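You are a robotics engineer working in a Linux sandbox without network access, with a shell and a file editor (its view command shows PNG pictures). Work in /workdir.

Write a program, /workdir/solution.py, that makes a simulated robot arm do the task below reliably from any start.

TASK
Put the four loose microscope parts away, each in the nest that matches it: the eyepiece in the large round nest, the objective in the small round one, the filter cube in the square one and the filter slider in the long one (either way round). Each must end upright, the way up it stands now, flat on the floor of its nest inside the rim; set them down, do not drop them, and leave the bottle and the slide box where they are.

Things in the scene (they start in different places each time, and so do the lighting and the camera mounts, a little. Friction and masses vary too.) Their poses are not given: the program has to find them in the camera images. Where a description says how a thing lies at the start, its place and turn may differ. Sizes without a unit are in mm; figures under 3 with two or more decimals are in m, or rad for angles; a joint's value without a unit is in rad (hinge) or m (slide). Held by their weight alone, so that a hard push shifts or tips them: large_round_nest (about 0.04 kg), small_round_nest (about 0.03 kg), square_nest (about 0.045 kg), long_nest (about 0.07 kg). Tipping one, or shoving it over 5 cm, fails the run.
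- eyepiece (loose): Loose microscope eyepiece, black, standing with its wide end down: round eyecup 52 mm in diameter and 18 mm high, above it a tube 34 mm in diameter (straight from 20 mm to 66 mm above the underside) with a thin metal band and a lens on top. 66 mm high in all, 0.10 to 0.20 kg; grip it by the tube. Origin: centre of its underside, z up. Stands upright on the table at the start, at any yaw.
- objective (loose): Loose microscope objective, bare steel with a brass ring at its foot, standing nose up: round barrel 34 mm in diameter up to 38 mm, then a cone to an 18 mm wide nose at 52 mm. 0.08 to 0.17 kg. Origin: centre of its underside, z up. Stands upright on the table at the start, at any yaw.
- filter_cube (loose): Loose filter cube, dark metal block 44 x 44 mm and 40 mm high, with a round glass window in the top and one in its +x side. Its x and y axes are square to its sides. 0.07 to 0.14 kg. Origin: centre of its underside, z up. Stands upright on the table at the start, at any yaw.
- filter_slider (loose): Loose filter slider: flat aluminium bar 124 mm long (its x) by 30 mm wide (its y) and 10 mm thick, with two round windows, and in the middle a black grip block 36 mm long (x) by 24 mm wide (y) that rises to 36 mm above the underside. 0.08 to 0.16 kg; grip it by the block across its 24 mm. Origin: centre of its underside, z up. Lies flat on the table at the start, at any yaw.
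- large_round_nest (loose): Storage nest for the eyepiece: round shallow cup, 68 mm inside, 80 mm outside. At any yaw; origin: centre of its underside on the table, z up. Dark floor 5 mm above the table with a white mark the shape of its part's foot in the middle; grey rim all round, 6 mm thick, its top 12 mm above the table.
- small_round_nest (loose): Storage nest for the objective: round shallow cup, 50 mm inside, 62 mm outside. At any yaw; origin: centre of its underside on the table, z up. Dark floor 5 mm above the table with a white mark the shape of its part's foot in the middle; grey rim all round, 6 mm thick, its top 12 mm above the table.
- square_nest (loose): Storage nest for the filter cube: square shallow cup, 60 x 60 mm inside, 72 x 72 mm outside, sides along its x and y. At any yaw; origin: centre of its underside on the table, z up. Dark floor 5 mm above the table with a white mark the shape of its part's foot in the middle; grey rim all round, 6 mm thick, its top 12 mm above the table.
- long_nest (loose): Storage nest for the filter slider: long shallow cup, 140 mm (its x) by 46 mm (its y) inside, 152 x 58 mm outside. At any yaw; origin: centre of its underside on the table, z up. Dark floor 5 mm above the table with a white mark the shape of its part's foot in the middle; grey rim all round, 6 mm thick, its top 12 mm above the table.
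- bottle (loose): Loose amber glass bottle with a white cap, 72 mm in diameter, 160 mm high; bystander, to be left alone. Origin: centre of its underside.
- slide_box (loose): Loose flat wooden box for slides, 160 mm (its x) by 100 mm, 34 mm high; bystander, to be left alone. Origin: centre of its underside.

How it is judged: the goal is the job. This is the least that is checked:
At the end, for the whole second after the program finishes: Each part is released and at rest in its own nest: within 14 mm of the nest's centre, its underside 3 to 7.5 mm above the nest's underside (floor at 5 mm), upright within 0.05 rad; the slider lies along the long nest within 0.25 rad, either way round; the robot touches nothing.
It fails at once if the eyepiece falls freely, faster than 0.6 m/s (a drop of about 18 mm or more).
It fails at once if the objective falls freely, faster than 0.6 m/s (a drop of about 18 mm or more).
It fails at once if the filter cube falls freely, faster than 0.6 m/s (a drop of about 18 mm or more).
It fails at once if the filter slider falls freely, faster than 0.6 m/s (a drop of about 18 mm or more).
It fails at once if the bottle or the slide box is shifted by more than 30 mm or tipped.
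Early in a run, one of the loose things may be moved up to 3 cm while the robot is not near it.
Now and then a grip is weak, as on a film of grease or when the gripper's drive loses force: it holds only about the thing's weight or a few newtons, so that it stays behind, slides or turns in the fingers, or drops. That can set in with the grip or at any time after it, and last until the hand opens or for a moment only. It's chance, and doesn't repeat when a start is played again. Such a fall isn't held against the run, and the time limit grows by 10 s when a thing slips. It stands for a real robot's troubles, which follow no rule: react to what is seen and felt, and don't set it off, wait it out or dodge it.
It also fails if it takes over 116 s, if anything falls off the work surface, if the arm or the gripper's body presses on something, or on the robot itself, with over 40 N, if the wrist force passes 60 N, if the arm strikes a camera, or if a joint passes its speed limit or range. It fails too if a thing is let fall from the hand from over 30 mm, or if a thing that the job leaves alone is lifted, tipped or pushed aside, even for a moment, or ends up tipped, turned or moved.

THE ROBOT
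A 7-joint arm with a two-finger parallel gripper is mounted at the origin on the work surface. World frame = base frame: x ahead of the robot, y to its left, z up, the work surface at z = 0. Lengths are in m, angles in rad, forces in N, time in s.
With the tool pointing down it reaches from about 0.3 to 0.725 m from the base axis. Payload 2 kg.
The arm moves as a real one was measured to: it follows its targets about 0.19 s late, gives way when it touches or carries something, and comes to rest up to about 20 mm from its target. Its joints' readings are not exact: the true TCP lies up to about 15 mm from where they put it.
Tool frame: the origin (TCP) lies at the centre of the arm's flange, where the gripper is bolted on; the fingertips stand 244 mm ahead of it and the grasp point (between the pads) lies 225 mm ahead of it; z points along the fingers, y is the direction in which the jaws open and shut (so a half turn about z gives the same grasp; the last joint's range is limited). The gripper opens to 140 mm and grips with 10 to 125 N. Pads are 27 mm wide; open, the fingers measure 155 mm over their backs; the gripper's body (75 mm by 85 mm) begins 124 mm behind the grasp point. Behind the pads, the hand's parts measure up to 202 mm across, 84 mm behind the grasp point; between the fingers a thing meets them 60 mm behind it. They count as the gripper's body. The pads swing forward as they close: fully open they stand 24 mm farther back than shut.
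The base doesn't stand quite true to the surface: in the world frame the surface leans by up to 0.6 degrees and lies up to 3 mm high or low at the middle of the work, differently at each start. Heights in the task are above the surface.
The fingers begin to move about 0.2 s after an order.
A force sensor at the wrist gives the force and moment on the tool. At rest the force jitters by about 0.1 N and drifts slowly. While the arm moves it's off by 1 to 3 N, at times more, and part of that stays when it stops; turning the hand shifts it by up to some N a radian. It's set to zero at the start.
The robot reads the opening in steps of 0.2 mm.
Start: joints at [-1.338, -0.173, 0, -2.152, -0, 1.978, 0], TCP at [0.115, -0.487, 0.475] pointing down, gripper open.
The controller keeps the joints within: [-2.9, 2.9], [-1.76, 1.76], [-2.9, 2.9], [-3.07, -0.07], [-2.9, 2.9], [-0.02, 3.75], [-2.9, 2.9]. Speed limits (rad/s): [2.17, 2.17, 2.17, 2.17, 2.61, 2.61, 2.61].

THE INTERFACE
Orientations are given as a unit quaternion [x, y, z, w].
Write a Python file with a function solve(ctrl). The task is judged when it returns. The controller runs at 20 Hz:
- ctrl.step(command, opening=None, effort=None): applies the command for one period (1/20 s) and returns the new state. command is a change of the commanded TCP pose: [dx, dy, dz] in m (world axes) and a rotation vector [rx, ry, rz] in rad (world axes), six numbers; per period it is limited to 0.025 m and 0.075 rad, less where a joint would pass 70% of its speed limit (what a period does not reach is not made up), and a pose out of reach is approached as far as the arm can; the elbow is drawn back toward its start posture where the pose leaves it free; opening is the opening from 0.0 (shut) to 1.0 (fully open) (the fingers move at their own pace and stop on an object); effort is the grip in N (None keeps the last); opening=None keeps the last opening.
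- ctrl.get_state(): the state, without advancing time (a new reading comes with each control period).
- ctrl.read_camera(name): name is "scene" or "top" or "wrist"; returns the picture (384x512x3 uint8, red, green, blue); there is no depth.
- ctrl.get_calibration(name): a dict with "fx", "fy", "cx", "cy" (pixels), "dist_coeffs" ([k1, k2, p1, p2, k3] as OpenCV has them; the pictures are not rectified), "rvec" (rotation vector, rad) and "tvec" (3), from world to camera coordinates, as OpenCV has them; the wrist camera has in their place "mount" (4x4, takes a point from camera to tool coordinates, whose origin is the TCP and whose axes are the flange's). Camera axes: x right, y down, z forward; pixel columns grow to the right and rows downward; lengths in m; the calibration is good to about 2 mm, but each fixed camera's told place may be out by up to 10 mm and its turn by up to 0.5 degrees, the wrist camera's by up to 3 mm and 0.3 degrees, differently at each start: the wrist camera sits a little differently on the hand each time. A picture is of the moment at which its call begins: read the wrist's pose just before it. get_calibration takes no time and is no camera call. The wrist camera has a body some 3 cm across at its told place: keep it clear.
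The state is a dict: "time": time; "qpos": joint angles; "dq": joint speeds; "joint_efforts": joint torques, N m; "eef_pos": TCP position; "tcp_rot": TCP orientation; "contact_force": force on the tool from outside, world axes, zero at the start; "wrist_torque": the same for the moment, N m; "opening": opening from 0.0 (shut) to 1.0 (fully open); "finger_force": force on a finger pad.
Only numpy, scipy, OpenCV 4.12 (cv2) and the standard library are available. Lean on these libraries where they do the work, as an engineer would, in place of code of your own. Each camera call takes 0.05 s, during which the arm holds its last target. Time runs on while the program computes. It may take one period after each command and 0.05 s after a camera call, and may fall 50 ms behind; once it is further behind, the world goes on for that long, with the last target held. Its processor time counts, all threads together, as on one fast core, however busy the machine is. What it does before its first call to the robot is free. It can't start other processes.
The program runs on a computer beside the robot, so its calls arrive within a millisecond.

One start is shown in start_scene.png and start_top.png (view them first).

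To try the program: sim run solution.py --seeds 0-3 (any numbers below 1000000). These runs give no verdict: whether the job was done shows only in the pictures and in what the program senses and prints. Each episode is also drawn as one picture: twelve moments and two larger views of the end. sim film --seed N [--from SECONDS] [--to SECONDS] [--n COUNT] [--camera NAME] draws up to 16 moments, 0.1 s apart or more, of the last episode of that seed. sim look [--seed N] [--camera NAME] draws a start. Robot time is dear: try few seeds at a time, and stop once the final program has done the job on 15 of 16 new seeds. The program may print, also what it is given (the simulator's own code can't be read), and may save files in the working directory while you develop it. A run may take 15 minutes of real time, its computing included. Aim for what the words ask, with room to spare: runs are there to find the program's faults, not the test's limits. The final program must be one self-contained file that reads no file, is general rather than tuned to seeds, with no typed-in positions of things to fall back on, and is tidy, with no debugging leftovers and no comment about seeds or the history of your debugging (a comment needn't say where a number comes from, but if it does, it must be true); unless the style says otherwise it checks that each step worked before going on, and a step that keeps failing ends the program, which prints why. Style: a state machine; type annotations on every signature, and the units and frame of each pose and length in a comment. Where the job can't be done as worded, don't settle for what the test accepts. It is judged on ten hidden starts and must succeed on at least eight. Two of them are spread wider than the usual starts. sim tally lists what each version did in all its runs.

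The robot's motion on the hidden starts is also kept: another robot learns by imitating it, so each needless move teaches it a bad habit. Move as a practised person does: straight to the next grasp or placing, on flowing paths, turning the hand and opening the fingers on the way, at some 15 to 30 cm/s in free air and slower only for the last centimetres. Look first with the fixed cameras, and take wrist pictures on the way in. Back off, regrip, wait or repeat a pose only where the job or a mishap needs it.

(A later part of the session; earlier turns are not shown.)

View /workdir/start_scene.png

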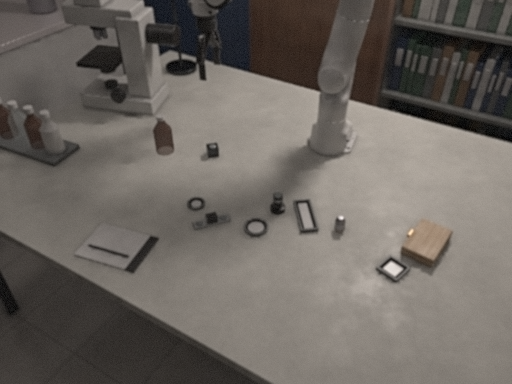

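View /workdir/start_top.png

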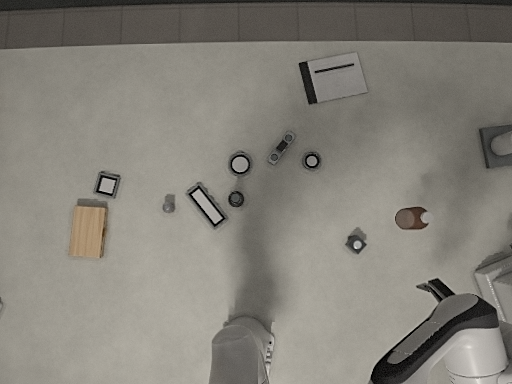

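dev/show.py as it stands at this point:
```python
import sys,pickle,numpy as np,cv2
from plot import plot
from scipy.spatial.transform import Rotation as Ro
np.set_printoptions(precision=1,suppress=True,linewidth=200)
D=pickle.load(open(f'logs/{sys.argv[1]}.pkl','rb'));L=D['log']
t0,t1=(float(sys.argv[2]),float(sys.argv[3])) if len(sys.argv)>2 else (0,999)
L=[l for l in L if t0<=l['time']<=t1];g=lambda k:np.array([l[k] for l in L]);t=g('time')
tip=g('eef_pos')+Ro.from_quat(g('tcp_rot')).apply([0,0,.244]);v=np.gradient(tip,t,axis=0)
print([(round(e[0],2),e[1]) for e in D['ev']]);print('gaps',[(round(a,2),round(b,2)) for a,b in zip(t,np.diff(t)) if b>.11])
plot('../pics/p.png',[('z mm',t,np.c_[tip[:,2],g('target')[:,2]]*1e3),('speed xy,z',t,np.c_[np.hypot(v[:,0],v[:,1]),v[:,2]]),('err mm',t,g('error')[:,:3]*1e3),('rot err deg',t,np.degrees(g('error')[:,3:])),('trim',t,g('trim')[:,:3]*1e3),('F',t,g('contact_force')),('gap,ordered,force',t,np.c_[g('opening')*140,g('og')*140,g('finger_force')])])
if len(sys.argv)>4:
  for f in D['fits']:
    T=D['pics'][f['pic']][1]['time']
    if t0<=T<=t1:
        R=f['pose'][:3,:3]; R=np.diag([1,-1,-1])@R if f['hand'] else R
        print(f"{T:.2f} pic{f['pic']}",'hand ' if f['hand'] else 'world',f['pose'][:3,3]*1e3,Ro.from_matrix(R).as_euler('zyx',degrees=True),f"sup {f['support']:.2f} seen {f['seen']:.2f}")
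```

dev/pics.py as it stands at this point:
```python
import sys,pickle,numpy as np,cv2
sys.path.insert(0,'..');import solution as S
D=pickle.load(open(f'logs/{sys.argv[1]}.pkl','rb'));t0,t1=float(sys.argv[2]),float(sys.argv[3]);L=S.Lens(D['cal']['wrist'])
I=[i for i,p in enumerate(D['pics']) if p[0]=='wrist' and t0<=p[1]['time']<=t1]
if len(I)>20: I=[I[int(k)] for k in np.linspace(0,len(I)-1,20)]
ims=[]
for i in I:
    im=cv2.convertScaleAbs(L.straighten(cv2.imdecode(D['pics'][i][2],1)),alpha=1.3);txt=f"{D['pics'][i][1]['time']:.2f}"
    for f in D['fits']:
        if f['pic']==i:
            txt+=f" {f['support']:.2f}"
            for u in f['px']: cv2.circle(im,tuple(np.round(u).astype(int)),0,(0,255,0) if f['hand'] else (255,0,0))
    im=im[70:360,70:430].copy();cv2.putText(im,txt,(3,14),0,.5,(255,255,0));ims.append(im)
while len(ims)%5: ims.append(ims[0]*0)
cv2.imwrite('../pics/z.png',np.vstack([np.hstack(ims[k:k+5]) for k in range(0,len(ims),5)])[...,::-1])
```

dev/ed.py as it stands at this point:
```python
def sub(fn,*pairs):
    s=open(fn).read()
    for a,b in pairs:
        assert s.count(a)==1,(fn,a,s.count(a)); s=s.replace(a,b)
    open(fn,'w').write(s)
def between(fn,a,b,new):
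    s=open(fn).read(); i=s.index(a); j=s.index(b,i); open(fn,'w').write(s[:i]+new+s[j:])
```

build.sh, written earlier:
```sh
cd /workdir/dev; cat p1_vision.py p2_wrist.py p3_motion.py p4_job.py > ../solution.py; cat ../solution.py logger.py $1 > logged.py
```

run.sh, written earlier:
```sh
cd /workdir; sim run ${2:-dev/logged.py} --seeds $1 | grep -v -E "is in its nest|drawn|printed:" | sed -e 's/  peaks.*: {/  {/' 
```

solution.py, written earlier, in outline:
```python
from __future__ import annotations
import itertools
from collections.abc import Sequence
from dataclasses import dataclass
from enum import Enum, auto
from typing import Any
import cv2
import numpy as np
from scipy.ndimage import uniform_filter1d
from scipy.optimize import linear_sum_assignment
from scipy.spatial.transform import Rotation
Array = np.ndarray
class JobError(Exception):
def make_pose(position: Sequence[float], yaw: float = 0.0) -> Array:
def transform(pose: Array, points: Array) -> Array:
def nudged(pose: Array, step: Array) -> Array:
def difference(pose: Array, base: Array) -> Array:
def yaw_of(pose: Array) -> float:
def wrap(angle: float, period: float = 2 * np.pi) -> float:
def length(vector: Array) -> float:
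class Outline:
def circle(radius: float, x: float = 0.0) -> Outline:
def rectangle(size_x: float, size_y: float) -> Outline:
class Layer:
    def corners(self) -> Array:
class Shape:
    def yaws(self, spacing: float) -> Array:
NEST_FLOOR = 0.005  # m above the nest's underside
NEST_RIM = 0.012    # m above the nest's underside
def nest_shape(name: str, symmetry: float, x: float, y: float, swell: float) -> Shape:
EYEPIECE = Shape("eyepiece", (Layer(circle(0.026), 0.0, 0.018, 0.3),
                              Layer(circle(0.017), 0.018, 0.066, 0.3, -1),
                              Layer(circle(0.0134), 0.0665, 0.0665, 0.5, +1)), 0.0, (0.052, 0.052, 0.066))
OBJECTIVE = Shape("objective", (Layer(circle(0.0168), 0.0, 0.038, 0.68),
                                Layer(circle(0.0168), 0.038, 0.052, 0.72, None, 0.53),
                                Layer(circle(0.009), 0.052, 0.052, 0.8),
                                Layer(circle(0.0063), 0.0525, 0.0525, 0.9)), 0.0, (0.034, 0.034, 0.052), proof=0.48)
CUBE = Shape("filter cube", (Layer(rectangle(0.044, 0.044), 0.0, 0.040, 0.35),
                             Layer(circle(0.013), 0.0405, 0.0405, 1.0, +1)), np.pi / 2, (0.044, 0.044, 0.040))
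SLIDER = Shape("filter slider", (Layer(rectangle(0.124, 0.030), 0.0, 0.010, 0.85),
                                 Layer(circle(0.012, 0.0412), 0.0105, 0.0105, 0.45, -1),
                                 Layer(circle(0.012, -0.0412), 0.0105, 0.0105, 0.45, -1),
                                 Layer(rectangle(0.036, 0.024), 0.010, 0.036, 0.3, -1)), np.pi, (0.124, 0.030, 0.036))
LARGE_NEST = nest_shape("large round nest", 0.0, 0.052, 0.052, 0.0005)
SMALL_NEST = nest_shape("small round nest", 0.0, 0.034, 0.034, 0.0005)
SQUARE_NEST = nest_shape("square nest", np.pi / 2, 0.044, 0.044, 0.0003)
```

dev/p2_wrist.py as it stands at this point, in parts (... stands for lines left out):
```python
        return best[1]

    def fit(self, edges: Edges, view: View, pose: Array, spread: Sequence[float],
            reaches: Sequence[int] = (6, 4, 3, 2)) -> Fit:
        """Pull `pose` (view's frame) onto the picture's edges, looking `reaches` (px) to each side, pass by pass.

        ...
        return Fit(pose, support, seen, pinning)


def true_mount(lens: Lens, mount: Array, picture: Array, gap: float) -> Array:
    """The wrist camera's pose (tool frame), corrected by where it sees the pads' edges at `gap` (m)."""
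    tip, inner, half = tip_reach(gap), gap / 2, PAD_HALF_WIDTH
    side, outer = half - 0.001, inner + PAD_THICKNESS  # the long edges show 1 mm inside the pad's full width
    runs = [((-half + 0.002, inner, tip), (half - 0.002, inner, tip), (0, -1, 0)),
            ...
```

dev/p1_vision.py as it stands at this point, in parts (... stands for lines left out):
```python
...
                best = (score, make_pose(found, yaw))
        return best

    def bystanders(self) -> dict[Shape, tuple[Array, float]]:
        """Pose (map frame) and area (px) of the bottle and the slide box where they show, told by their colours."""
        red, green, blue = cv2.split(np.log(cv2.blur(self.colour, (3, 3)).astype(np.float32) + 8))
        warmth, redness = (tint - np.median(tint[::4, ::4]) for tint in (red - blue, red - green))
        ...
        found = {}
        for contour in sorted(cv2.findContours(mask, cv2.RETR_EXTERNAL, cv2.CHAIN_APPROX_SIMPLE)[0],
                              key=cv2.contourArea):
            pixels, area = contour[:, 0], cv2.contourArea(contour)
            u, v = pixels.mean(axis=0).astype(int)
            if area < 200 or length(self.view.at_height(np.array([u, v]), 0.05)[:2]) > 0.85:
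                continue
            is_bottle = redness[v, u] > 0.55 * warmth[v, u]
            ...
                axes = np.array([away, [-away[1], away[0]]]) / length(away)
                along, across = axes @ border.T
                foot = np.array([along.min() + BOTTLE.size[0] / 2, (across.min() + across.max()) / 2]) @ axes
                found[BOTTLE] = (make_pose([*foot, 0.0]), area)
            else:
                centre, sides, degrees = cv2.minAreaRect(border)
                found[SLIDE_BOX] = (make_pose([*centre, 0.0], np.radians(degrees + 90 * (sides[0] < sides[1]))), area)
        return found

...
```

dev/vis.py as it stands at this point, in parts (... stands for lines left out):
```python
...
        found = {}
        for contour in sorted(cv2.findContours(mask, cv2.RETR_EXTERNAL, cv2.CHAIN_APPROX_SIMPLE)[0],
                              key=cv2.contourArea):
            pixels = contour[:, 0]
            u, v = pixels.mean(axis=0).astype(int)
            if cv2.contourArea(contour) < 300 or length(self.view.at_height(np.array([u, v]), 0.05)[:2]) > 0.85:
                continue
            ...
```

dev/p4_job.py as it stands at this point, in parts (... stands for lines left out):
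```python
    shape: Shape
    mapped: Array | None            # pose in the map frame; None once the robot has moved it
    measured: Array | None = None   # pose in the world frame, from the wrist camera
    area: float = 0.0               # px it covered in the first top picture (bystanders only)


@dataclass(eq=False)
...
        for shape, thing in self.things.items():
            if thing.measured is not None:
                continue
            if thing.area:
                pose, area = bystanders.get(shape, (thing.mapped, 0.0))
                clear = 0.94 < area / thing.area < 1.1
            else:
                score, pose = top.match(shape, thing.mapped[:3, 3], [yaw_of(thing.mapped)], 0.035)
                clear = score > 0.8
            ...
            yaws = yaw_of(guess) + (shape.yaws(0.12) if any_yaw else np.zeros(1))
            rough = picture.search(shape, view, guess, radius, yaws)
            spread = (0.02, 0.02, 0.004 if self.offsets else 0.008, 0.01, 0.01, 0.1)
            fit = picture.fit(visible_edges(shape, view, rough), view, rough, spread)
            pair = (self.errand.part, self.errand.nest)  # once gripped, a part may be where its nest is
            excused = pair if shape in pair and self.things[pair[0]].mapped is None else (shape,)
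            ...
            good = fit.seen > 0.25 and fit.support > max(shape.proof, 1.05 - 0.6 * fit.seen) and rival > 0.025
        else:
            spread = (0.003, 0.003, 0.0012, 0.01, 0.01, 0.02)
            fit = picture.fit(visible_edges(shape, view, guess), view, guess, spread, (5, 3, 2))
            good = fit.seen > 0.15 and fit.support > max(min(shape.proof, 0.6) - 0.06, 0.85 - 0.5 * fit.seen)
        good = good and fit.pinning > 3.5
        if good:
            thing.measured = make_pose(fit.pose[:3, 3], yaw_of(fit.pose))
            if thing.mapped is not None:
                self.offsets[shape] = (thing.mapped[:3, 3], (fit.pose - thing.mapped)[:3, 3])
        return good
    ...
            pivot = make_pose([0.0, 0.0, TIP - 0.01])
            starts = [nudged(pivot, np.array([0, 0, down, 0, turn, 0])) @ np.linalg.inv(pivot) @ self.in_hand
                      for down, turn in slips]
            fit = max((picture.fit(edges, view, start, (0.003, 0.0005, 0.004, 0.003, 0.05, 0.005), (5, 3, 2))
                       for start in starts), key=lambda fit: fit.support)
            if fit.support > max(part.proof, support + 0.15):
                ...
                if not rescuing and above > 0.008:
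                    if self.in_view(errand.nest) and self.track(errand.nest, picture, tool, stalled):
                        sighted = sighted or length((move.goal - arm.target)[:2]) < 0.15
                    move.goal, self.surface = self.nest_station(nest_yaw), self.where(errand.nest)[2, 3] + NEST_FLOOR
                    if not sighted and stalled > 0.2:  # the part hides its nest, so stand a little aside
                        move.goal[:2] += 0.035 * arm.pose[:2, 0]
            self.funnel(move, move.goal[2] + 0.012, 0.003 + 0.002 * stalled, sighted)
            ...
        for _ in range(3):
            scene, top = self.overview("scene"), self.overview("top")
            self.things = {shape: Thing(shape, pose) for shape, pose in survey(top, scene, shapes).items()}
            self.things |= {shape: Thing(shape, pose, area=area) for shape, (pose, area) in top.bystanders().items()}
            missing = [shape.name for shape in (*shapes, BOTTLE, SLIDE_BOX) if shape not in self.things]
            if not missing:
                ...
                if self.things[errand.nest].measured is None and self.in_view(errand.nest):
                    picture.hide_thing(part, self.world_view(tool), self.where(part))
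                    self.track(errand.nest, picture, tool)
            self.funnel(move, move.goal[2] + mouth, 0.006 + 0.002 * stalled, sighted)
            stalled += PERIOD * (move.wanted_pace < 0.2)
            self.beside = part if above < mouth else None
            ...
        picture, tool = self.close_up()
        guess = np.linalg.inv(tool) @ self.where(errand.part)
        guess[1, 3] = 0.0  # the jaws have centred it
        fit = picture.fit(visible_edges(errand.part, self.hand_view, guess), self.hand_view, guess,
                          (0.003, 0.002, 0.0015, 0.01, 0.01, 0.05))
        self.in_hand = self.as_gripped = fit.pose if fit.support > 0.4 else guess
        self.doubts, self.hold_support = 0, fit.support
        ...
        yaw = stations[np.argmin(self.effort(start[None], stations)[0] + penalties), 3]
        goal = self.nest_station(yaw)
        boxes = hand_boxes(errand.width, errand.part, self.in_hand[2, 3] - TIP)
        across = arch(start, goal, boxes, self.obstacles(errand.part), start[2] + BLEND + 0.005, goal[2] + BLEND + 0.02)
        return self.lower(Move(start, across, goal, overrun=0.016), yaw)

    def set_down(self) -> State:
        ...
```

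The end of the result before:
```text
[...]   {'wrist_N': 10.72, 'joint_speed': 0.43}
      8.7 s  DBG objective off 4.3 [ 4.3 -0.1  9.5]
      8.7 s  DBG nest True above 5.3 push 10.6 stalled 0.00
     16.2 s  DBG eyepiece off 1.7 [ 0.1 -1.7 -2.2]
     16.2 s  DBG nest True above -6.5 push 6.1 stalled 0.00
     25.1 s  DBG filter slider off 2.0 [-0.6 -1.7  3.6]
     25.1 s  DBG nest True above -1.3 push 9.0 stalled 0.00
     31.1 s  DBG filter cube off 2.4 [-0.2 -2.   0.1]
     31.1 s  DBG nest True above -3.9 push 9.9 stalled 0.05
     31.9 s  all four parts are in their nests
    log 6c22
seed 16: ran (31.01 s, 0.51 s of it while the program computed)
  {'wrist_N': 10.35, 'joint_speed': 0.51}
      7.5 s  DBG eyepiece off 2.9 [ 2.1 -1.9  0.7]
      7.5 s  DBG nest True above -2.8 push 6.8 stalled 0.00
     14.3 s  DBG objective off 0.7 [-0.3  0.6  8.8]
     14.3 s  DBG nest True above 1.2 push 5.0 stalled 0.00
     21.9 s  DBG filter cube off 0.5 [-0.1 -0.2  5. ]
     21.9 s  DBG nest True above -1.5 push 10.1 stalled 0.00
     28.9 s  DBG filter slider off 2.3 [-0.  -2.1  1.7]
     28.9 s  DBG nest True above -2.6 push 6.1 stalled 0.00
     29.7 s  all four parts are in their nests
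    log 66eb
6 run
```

```bash
cd /workdir/dev; python3 show.py 5381 20 30 f | grep world; python3 pics.py 5381 20.9 23.4; cp ../pics/z.png ../pics/a.png; python3 pics.py 5381 28 30; python3 - <<'E'
import cv2,numpy as np,pickle,sys
sys.path.insert(0,'..');import solution as S
cv2.imwrite('../pics/z.png',np.vstack([cv2.imread('../pics/a.png'),cv2.imread('../pics/z.png')]))
D=pickle.load(open('logs/5381.pkl','rb'));ims=[]
for n,st,p in D['pics']:
    if n=='top':
        p=cv2.imdecode(p,1);ims.append(p);print(st['time'],{k.name:(v[0][:2,3].round(3),v[1]) for k,v in S.Overview(D['cal'][n],S.Lens(D['cal'][n]),p).bystanders().items()})
E
python3 show.py 5381 4 11 >/dev/null
```

View /workdir/pics/z.png

View /workdir/pics/p.png

```text
21.23 pic75 world [645.7 134.9   4.3] [0. 0. 0.] sup 0.35 seen 0.49
21.43 pic76 world [654.8 143.6   4. ] [ 0. -0. -0.] sup 1.00 seen 0.21
21.63 pic77 world [655.5 142.5   2. ] [ 0.  -0.1  0. ] sup 0.63 seen 0.56
21.83 pic78 world [653.4 142.7   7.1] [-0.  -0.2  0. ] sup 0.91 seen 0.87
22.03 pic79 world [653.1 142.9   7.4] [-0.  -0.2 -0. ] sup 0.93 seen 0.93
22.23 pic80 world [653.6 142.8   7.9] [-0.  -0.2 -0.1] sup 0.88 seen 0.78
22.43 pic81 world [653.8 142.5   8.1] [-0.  -0.2  0. ] sup 0.80 seen 0.69
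22.63 pic82 world [653.7 142.6   8. ] [-0.  -0.1 -0. ] sup 0.75 seen 0.47
23.23 pic83 world [652.6 142.7  11.9] [ 0.4 -0.4  0.7] sup 0.45 seen 1.00
23.23 pic83 world [653.1 142.4   7.8] [-0. -0. -0.] sup 0.65 seen 0.40
24.18 pic84 world [519.  268.1   3. ] [-0.  -1.3 -0.3] sup 0.89 seen 1.00
24.38 pic85 world [519.6 266.2   4.2] [-0.  -1.2 -1.3] sup 0.84 seen 1.00
24.58 pic86 world [518.8 266.9   4.5] [-0.  -0.2 -0.6] sup 0.80 seen 1.00
24.78 pic87 world [518.2 267.5   4.7] [-0.   0.6 -0.1] sup 0.76 seen 1.00
24.98 pic88 world [517.1 268.2   6. ] [-0.   1.1  0.1] sup 0.73 seen 1.00
25.18 pic89 world [515.9 268.8   7.5] [-0.   1.5  0.3] sup 0.74 seen 1.00
27.88 pic100 world [ 672.8 -226.4    8.3] [ 0.  -0.3 -0.4] sup 0.94 seen 0.66
28.08 pic101 world [ 672.7 -226.5    7.9] [ 0.  -0.3 -0.3] sup 0.88 seen 0.95
28.28 pic102 world [ 672.1 -226.4    7.6] [ 0.  -0.2 -0.2] sup 0.89 seen 0.87
28.48 pic103 world [ 671.8 -225.9    7.5] [ 0.  -0.1  0. ] sup 0.95 seen 0.59
28.68 pic104 world [ 671.4 -225.4    7.4] [ 0.  -0.1  0. ] sup 0.88 seen 0.49
28.88 pic105 world [ 671.1 -224.7    7.5] [ 0.  0. -0.] sup 0.89 seen 0.45
29.08 pic106 world [ 670.9 -224.8    8.2] [ 0.  -0.1 -0.1] sup 0.83 seen 0.54
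29.83 pic108 world [ 670.7 -225.4   15.1] [-0.5  0.1  0.1] sup 0.44 seen 0.95
29.83 pic108 world [ 676.5 -225.7    8.1] [-0.5 -0.1 -0.5] sup 0.90 seen 0.95
29.83 pic108 world [ 671.3 -224.9    8.3] [ 0.  -0.2 -0. ] sup 0.77 seen 0.54
0.1 {'bottle': (array([ 0.339, -0.504]), 598.5), 'slide box': (array([0.394, 0.473]), 1966.0)}
4.9333 {'bottle': (array([ 0.339, -0.503]), 586.0), 'slide box': (array([0.415, 0.478]), 1259.5)}
12.4333 {'bottle': (array([ 0.34, -0.52]), 537.5), 'slide box': (array([0.394, 0.472]), 1970.0)}
18.8333 {'bottle': (array([ 0.339, -0.504]), 592.0), 'slide box': (array([0.394, 0.473]), 1657.5)}
25.5333 {'slide box': (array([0.382, 0.515]), 490.5), 'bottle': (array([ 0.338, -0.504]), 589.5)}
```

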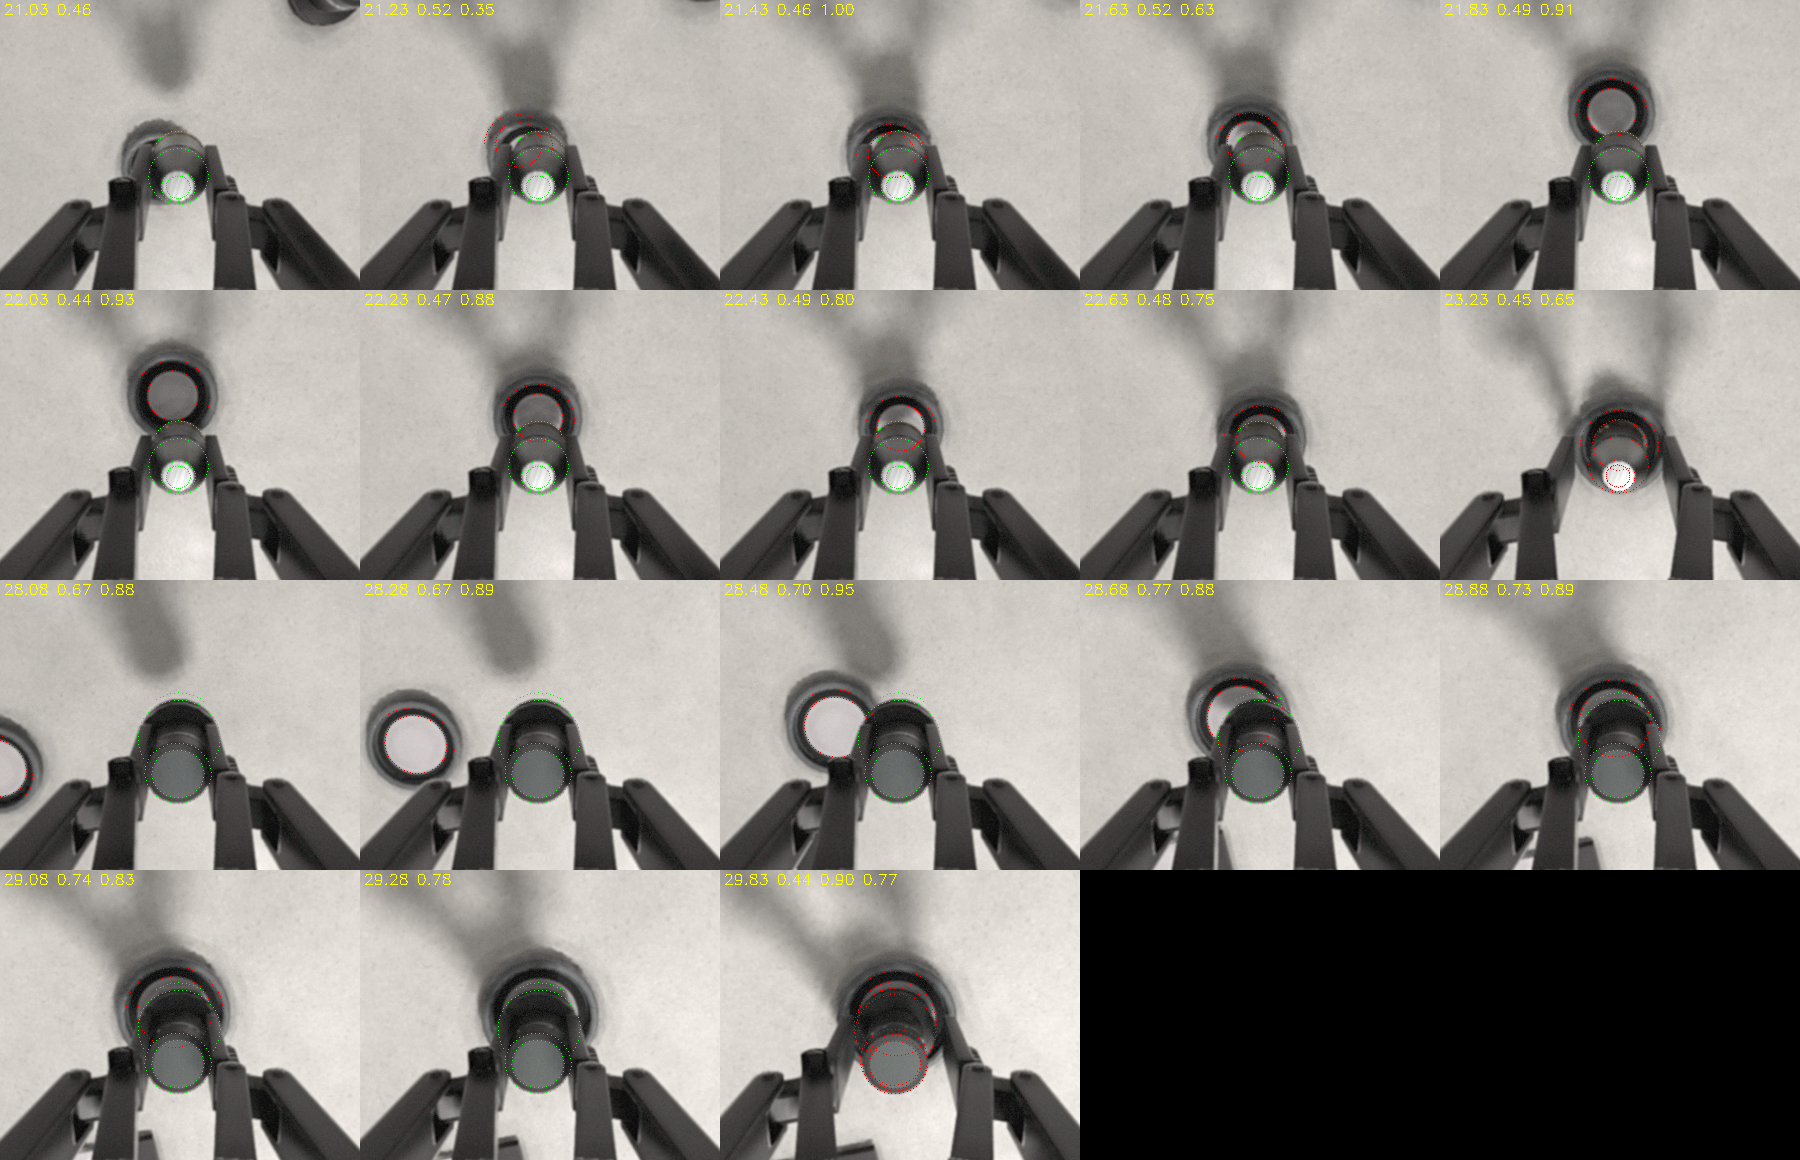

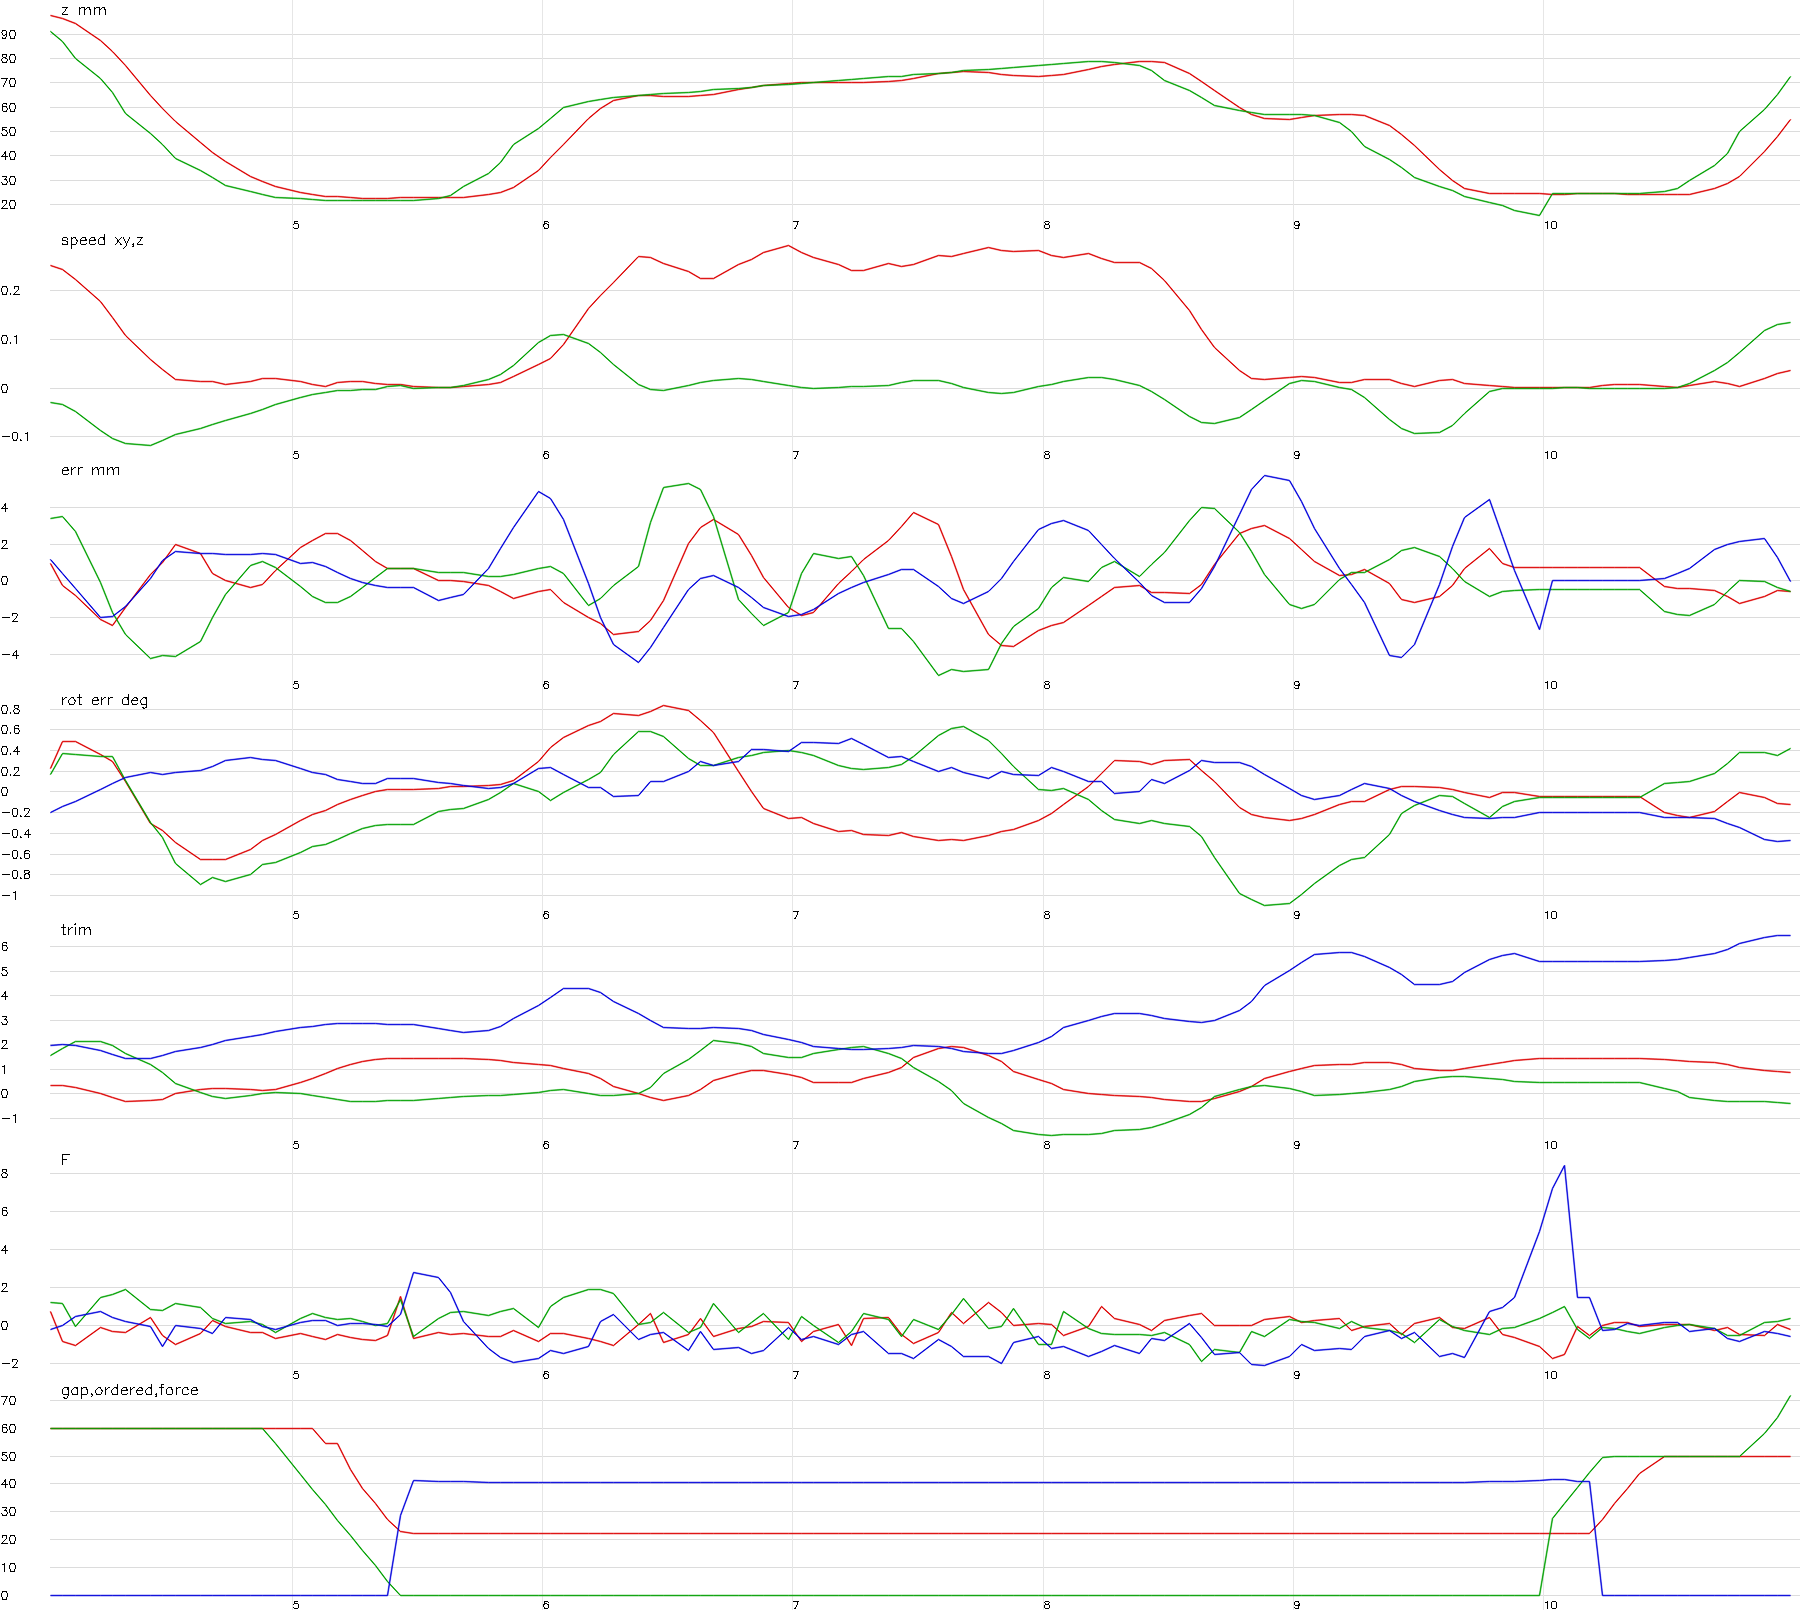

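```bash
cd /workdir/dev; python3 - <<'E'
from ed import *
sub('p2_wrist.py',("\n\ndef true_mount(",'''
    def measure(self, shape: Shape, view: View, pose: Array, spread: Sequence[float]) -> Fit:
        """Fit a shape near `pose` (view's frame); like edges lie close together, so a poor fit is tried at other ranges."""
        edges = visible_edges(shape, view, pose)
        best = self.fit(edges, view, pose, spread)
        ray = transform(pose, np.array([0, 0, shape.size[2]])) - view.pose[:3, 3]
        if 0 < best.support < 0.85:
            for farther in (-0.006, 0.006):
                fit = self.fit(edges, view, nudged(pose, np.r_[ray * farther / length(ray), np.zeros(3)]), spread)
                best = fit if fit.support > best.support + 0.08 else best
        return best


def true_mount('''),("reaches: Sequence[int] = (6, 4, 3, 2)","reaches: Sequence[int] = (5, 3, 2)"))
sub('p1_vision.py',("dict[Shape, tuple[Array, float]]:\n        \"\"\"Pose (map frame) and area (px) of","dict[Shape, tuple[Array, Array]]:\n        \"\"\"Pose (map frame) and apparent extent (m) of"),
("            pixels, area = contour[:, 0], cv2.contourArea(contour)\n","            pixels = contour[:, 0]\n"),("if area < 200","if cv2.contourArea(contour) < 200"),
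("(make_pose([*foot, 0.0]), area)","(make_pose([*foot, 0.0]), np.array([np.ptp(along), np.ptp(across)]))"),
("                found[SLIDE_BOX] = (make_pose([*centre, 0.0], np.radians(degrees + 90 * (sides[0] < sides[1]))), area)","                yaw = np.radians(degrees + 90 * (sides[0] < sides[1]))\n                found[SLIDE_BOX] = (make_pose([*centre, 0.0], yaw), np.sort(sides))"))
sub('p4_job.py',("    area: float = 0.0               # px it covered in the first top picture (bystanders only)\n","    extent: Array | None = None     # m, as the first top picture showed it (bystanders only)\n    refuted: bool = False           # the last wrist picture that should have shown it there did not\n"),
("""            if thing.area:
                pose, area = bystanders.get(shape, (thing.mapped, 0.0))
                clear = 0.94 < area / thing.area < 1.1
""","""            if thing.extent is not None:
                pose, extent = bystanders.get(shape, (thing.mapped, thing.extent))
                clear = np.abs(extent - thing.extent).max() < 0.008  # or else the arm hides some of it
"""),("Thing(shape, pose, area=area) for shape, (pose, area) in","Thing(shape, pose, extent=extent) for shape, (pose, extent) in"),
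("picture.fit(visible_edges(shape, view, rough), view, rough, spread)","picture.measure(shape, view, rough, spread)"),
("picture.fit(visible_edges(shape, view, guess), view, guess, spread, (5, 3, 2))\n","picture.measure(shape, view, guess, spread)\n"),
("0.85 - 0.5 * fit.seen)\n","0.85 - 0.5 * fit.seen)\n            thing.refuted |= fit.seen > 0.3 and fit.support < 0.57 * shape.proof\n"),
("            thing.measured = make_pose(fit.pose[:3, 3], yaw_of(fit.pose))\n","            thing.measured, thing.refuted = make_pose(fit.pose[:3, 3], yaw_of(fit.pose)), False\n"),
("""picture.fit(visible_edges(errand.part, self.hand_view, guess), self.hand_view, guess,
                          (0.003, 0.002, 0.0015, 0.01, 0.01, 0.05))""","picture.measure(errand.part, self.hand_view, guess, (0.003, 0.002, 0.0015, 0.01, 0.01, 0.05))"),
("< 0.15\n                    move.goal, self","< 0.15\n                    sighted = sighted and not self.things[errand.nest].refuted\n                    move.goal, self"),
("6 + 0.002 * stalled, sighted)","6 + 0.002 * stalled, sighted and not self.things[part].refuted)"),
("""        across = arch(start, goal, boxes, self.obstacles(errand.part), start[2] + BLEND + 0.005, goal[2] + BLEND + 0.02)
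""","""        heading = (goal - start)[:2] / max(length((goal - start)[:2]), 0.01)
        blind = max(heading @ [np.cos(yaw), np.sin(yaw)], 0.0)  # with the camera trailing, the nest shows only from higher up
        across = arch(start, goal, boxes, self.obstacles(errand.part), start[2] + BLEND + 0.005,
                      goal[2] + BLEND + 0.02 + 0.03 * blind)
"""),(", (5, 3, 2))\n                       for start",")\n                       for start"))
E
cat > inject.py <<'E'

# ---- fault injection
_s2=solve
def solve(ctrl):
    st=dict(n=-1,mode=None,z0=0)
    oc,oh,ons,of,orel=Job.carry,Job.check_hold,Job.nest_station,Job.find,Job.release
    class C:
        def __getattr__(s,n): return getattr(ctrl,n)
        def fix(s,x):
            if st['mode'] in(0,1,2) and st.get('on'):
                j=st['job']
                if j.arm.tips[2]-st['z0']>j.errand.part.size[2]-j.errand.grip_height+.002 or j.arm.wanted_gap>0: st['on']=False
                else: x=dict(x,opening=(j.errand.width-.002)/.14,finger_force=40.)
            return x
        def get_state(s): return s.fix(ctrl.get_state())
        def step(s,c,o,e):
            if st.get('on'): o=(st['job'].errand.width+.022)/.14
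            return s.fix(ctrl.step(c,o,e))
    def carry(self):
        st['mode']=None
        if self.errand.tries==1:
            st['n']+=1;st.update(mode=st['n'],z0=self.arm.tips[2],job=self,on=st['n']<3);self.say(f'INJECT {st["n"]} on {self.errand.part.name}')
            if st['on']:
                for _ in range(6): self.arm.step(self.arm.target,True)
        return oc(self)
    def hold(self,*a): return True if st['mode'] in(1,2) else oh(self,*a)
    def ns(self,y): return ons(self,y)+(np.array([.009,.009,0,0]) if st['mode']==3 else 0)
    def find(self):
        if st['mode']==2:
            m=self.things[self.errand.part].measured;m[1,3]-=np.sign(m[1,3])*.3;m[0,3]=.5
        st['mode']=None;return of(self)
    Job.carry,Job.check_hold,Job.nest_station,Job.find=carry,hold,ns,find
    _s2(C())
E
sh build.sh inject.py; sh run.sh 17-19
```

```text
seed 17: ran (53.05 s, 0.9 s of it while the program computed)
  {'wrist_N': 10.76, 'joint_speed': 0.55}
      3.3 s  INJECT 0 on eyepiece
      4.0 s  the eyepiece is slipping
      5.4 s  DBG eyepiece off 708.6 [   1.2 -708.6   -1.2]
      5.4 s  DBG nest False above -11.2 push 7.0 stalled 0.00
      5.4 s  the eyepiece is down, but not in its nest
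      5.8 s  the filter cube has been moved
     11.1 s  DBG eyepiece off 0.6 [ 0.5 -0.4  2.2]
     11.1 s  DBG nest True above -2.8 push 7.3 stalled 0.05
     14.8 s  INJECT 1 on objective
     15.9 s  the grip on the objective has weakened
     16.3 s  the objective has left the fingers
     17.6 s  DBG objective off 385.8 [257.4 287.3  12.6]
     22.9 s  DBG objective off 0.8 [0.7 0.3 5.3]
     22.9 s  DBG nest True above -0.1 push 3.7 stalled 0.00
     26.1 s  INJECT 2 on filter cube
     27.1 s  the grip on the filter cube has weakened
     27.6 s  the filter cube has left the fingers
     34.8 s  DBG filter cube off 727.0 [-718.3 -188.4   -3.3]
     41.6 s  DBG filter cube off 1.8 [ 1.4 -1.3  1.2]
     41.6 s  DBG nest True above 0.7 push 4.7 stalled 0.00
     44.7 s  INJECT 3 on filter slider
     47.6 s  DBG filter slider off 8.2 [8.2 7.7 4.3]
     47.6 s  DBG nest True above -0.4 push 3.6 stalled 0.00
     47.6 s  the filter slider is down, but not in its nest
     50.8 s  DBG filter slider off 2.5 [2.5 0.  3.4]
     50.8 s  DBG nest True above -1.5 push 8.9 stalled 0.20
     51.6 s  all four parts are in their nests
    log d894
seed 18: ran (44.72 s, 0.72 s of it while the program computed)
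  {'wrist_N': 9.06, 'joint_speed': 0.5}
      4.1 s  INJECT 0 on objective
      4.8 s  the objective is slipping
      6.4 s  DBG objective off 266.8 [-99.7 247.5   0.5]
      6.4 s  DBG nest False above -16.0 push -0.3 stalled 0.00
      6.4 s  the objective is down, but not in its nest
     10.5 s  DBG objective off 2.3 [-2.3  0.4  5.4]
     10.5 s  DBG nest True above 0.5 push 7.4 stalled 0.00
     14.1 s  INJECT 1 on filter slider
     15.1 s  the grip on the filter slider has weakened
     15.4 s  the filter slider has left the fingers
     16.5 s  DBG filter slider off 139.7 [-115.1  -92.     4. ]
     21.7 s  DBG filter slider off 1.9 [-1.8 -1.4  5.5]
     21.7 s  DBG nest True above 1.3 push 4.4 stalled 0.00
     24.2 s  INJECT 2 on filter cube
     25.2 s  the grip on the filter cube has weakened
     25.7 s  the filter cube has left the fingers
     31.9 s  DBG filter cube off 273.9 [  98.5 -265.4    1.6]
     37.2 s  DBG filter cube off 3.6 [ 3.5 -1.6  4.8]
     37.2 s  DBG nest True above 0.4 push 20.8 stalled 0.15
     39.9 s  INJECT 3 on eyepiece
     42.4 s  DBG eyepiece off 1.7 [-1.6  0.6 11.8]
     42.4 s  DBG nest True above 4.3 push 4.1 stalled 0.05
     43.3 s  all four parts are in their nests
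    log e19f
seed 19: ran (61.28 s, 1.02 s of it while the program computed)
  {'wrist_N': 10.69, 'joint_speed': 0.48}
      3.4 s  the filter cube has been moved
      3.9 s  INJECT 0 on eyepiece
      4.6 s  the eyepiece is slipping
      6.4 s  DBG eyepiece off 409.8 [ -69.1 -403.9    2.1]
      6.4 s  DBG nest False above -15.6 push -0.3 stalled 0.00
      6.4 s  the eyepiece is down, but not in its nest
      8.1 s  the fingers closed to 47 mm on the eyepiece
      9.6 s  DBG eyepiece off 411.2 [ -72.7 -404.7    2.8]
     15.2 s  DBG eyepiece off 3.1 [ 2.6 -1.6  1.4]
     15.2 s  DBG nest True above -2.9 push 6.1 stalled 0.00
     18.0 s  INJECT 1 on objective
     19.1 s  the grip on the objective has weakened
     19.4 s  the objective has left the fingers
     20.6 s  DBG objective off 294.3 [227.2 187.1   3.1]
     22.8 s  the grip on the objective has weakened
     24.7 s  DBG objective off 292.6 [224.7 187.4   4.3]
     24.7 s  DBG nest False above -10.4 push -0.3 stalled 0.00
     24.7 s  the objective is down, but not in its nest
     29.0 s  DBG objective off 1.8 [ 1.4 -1.2 -1.6]
     29.0 s  DBG nest True above -2.7 push 4.5 stalled 0.10
     32.7 s  INJECT 2 on filter cube
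     33.7 s  the grip on the filter cube has weakened
     34.1 s  the filter cube has left the fingers
     41.4 s  DBG filter cube off 535.2 [526.2 113.5   1.7]
     47.5 s  DBG filter cube off 0.8 [ 0.2 -0.5  1.6]
     47.5 s  DBG nest True above -4.6 push 4.2 stalled 0.00
     51.6 s  INJECT 3 on filter slider
     56.0 s  DBG filter slider off 12.2 [12.2 -0.1  6.6]
     56.0 s  DBG nest True above 2.9 push 7.0 stalled 0.00
     56.0 s  the filter slider is down, but not in its nest
     59.1 s  DBG filter slider off 0.9 [-0.8 -0.5  2.8]
     59.1 s  DBG nest True above 0.5 push 5.4 stalled 0.20
     59.9 s  all four parts are in their nests
    log 7805
3 run
```

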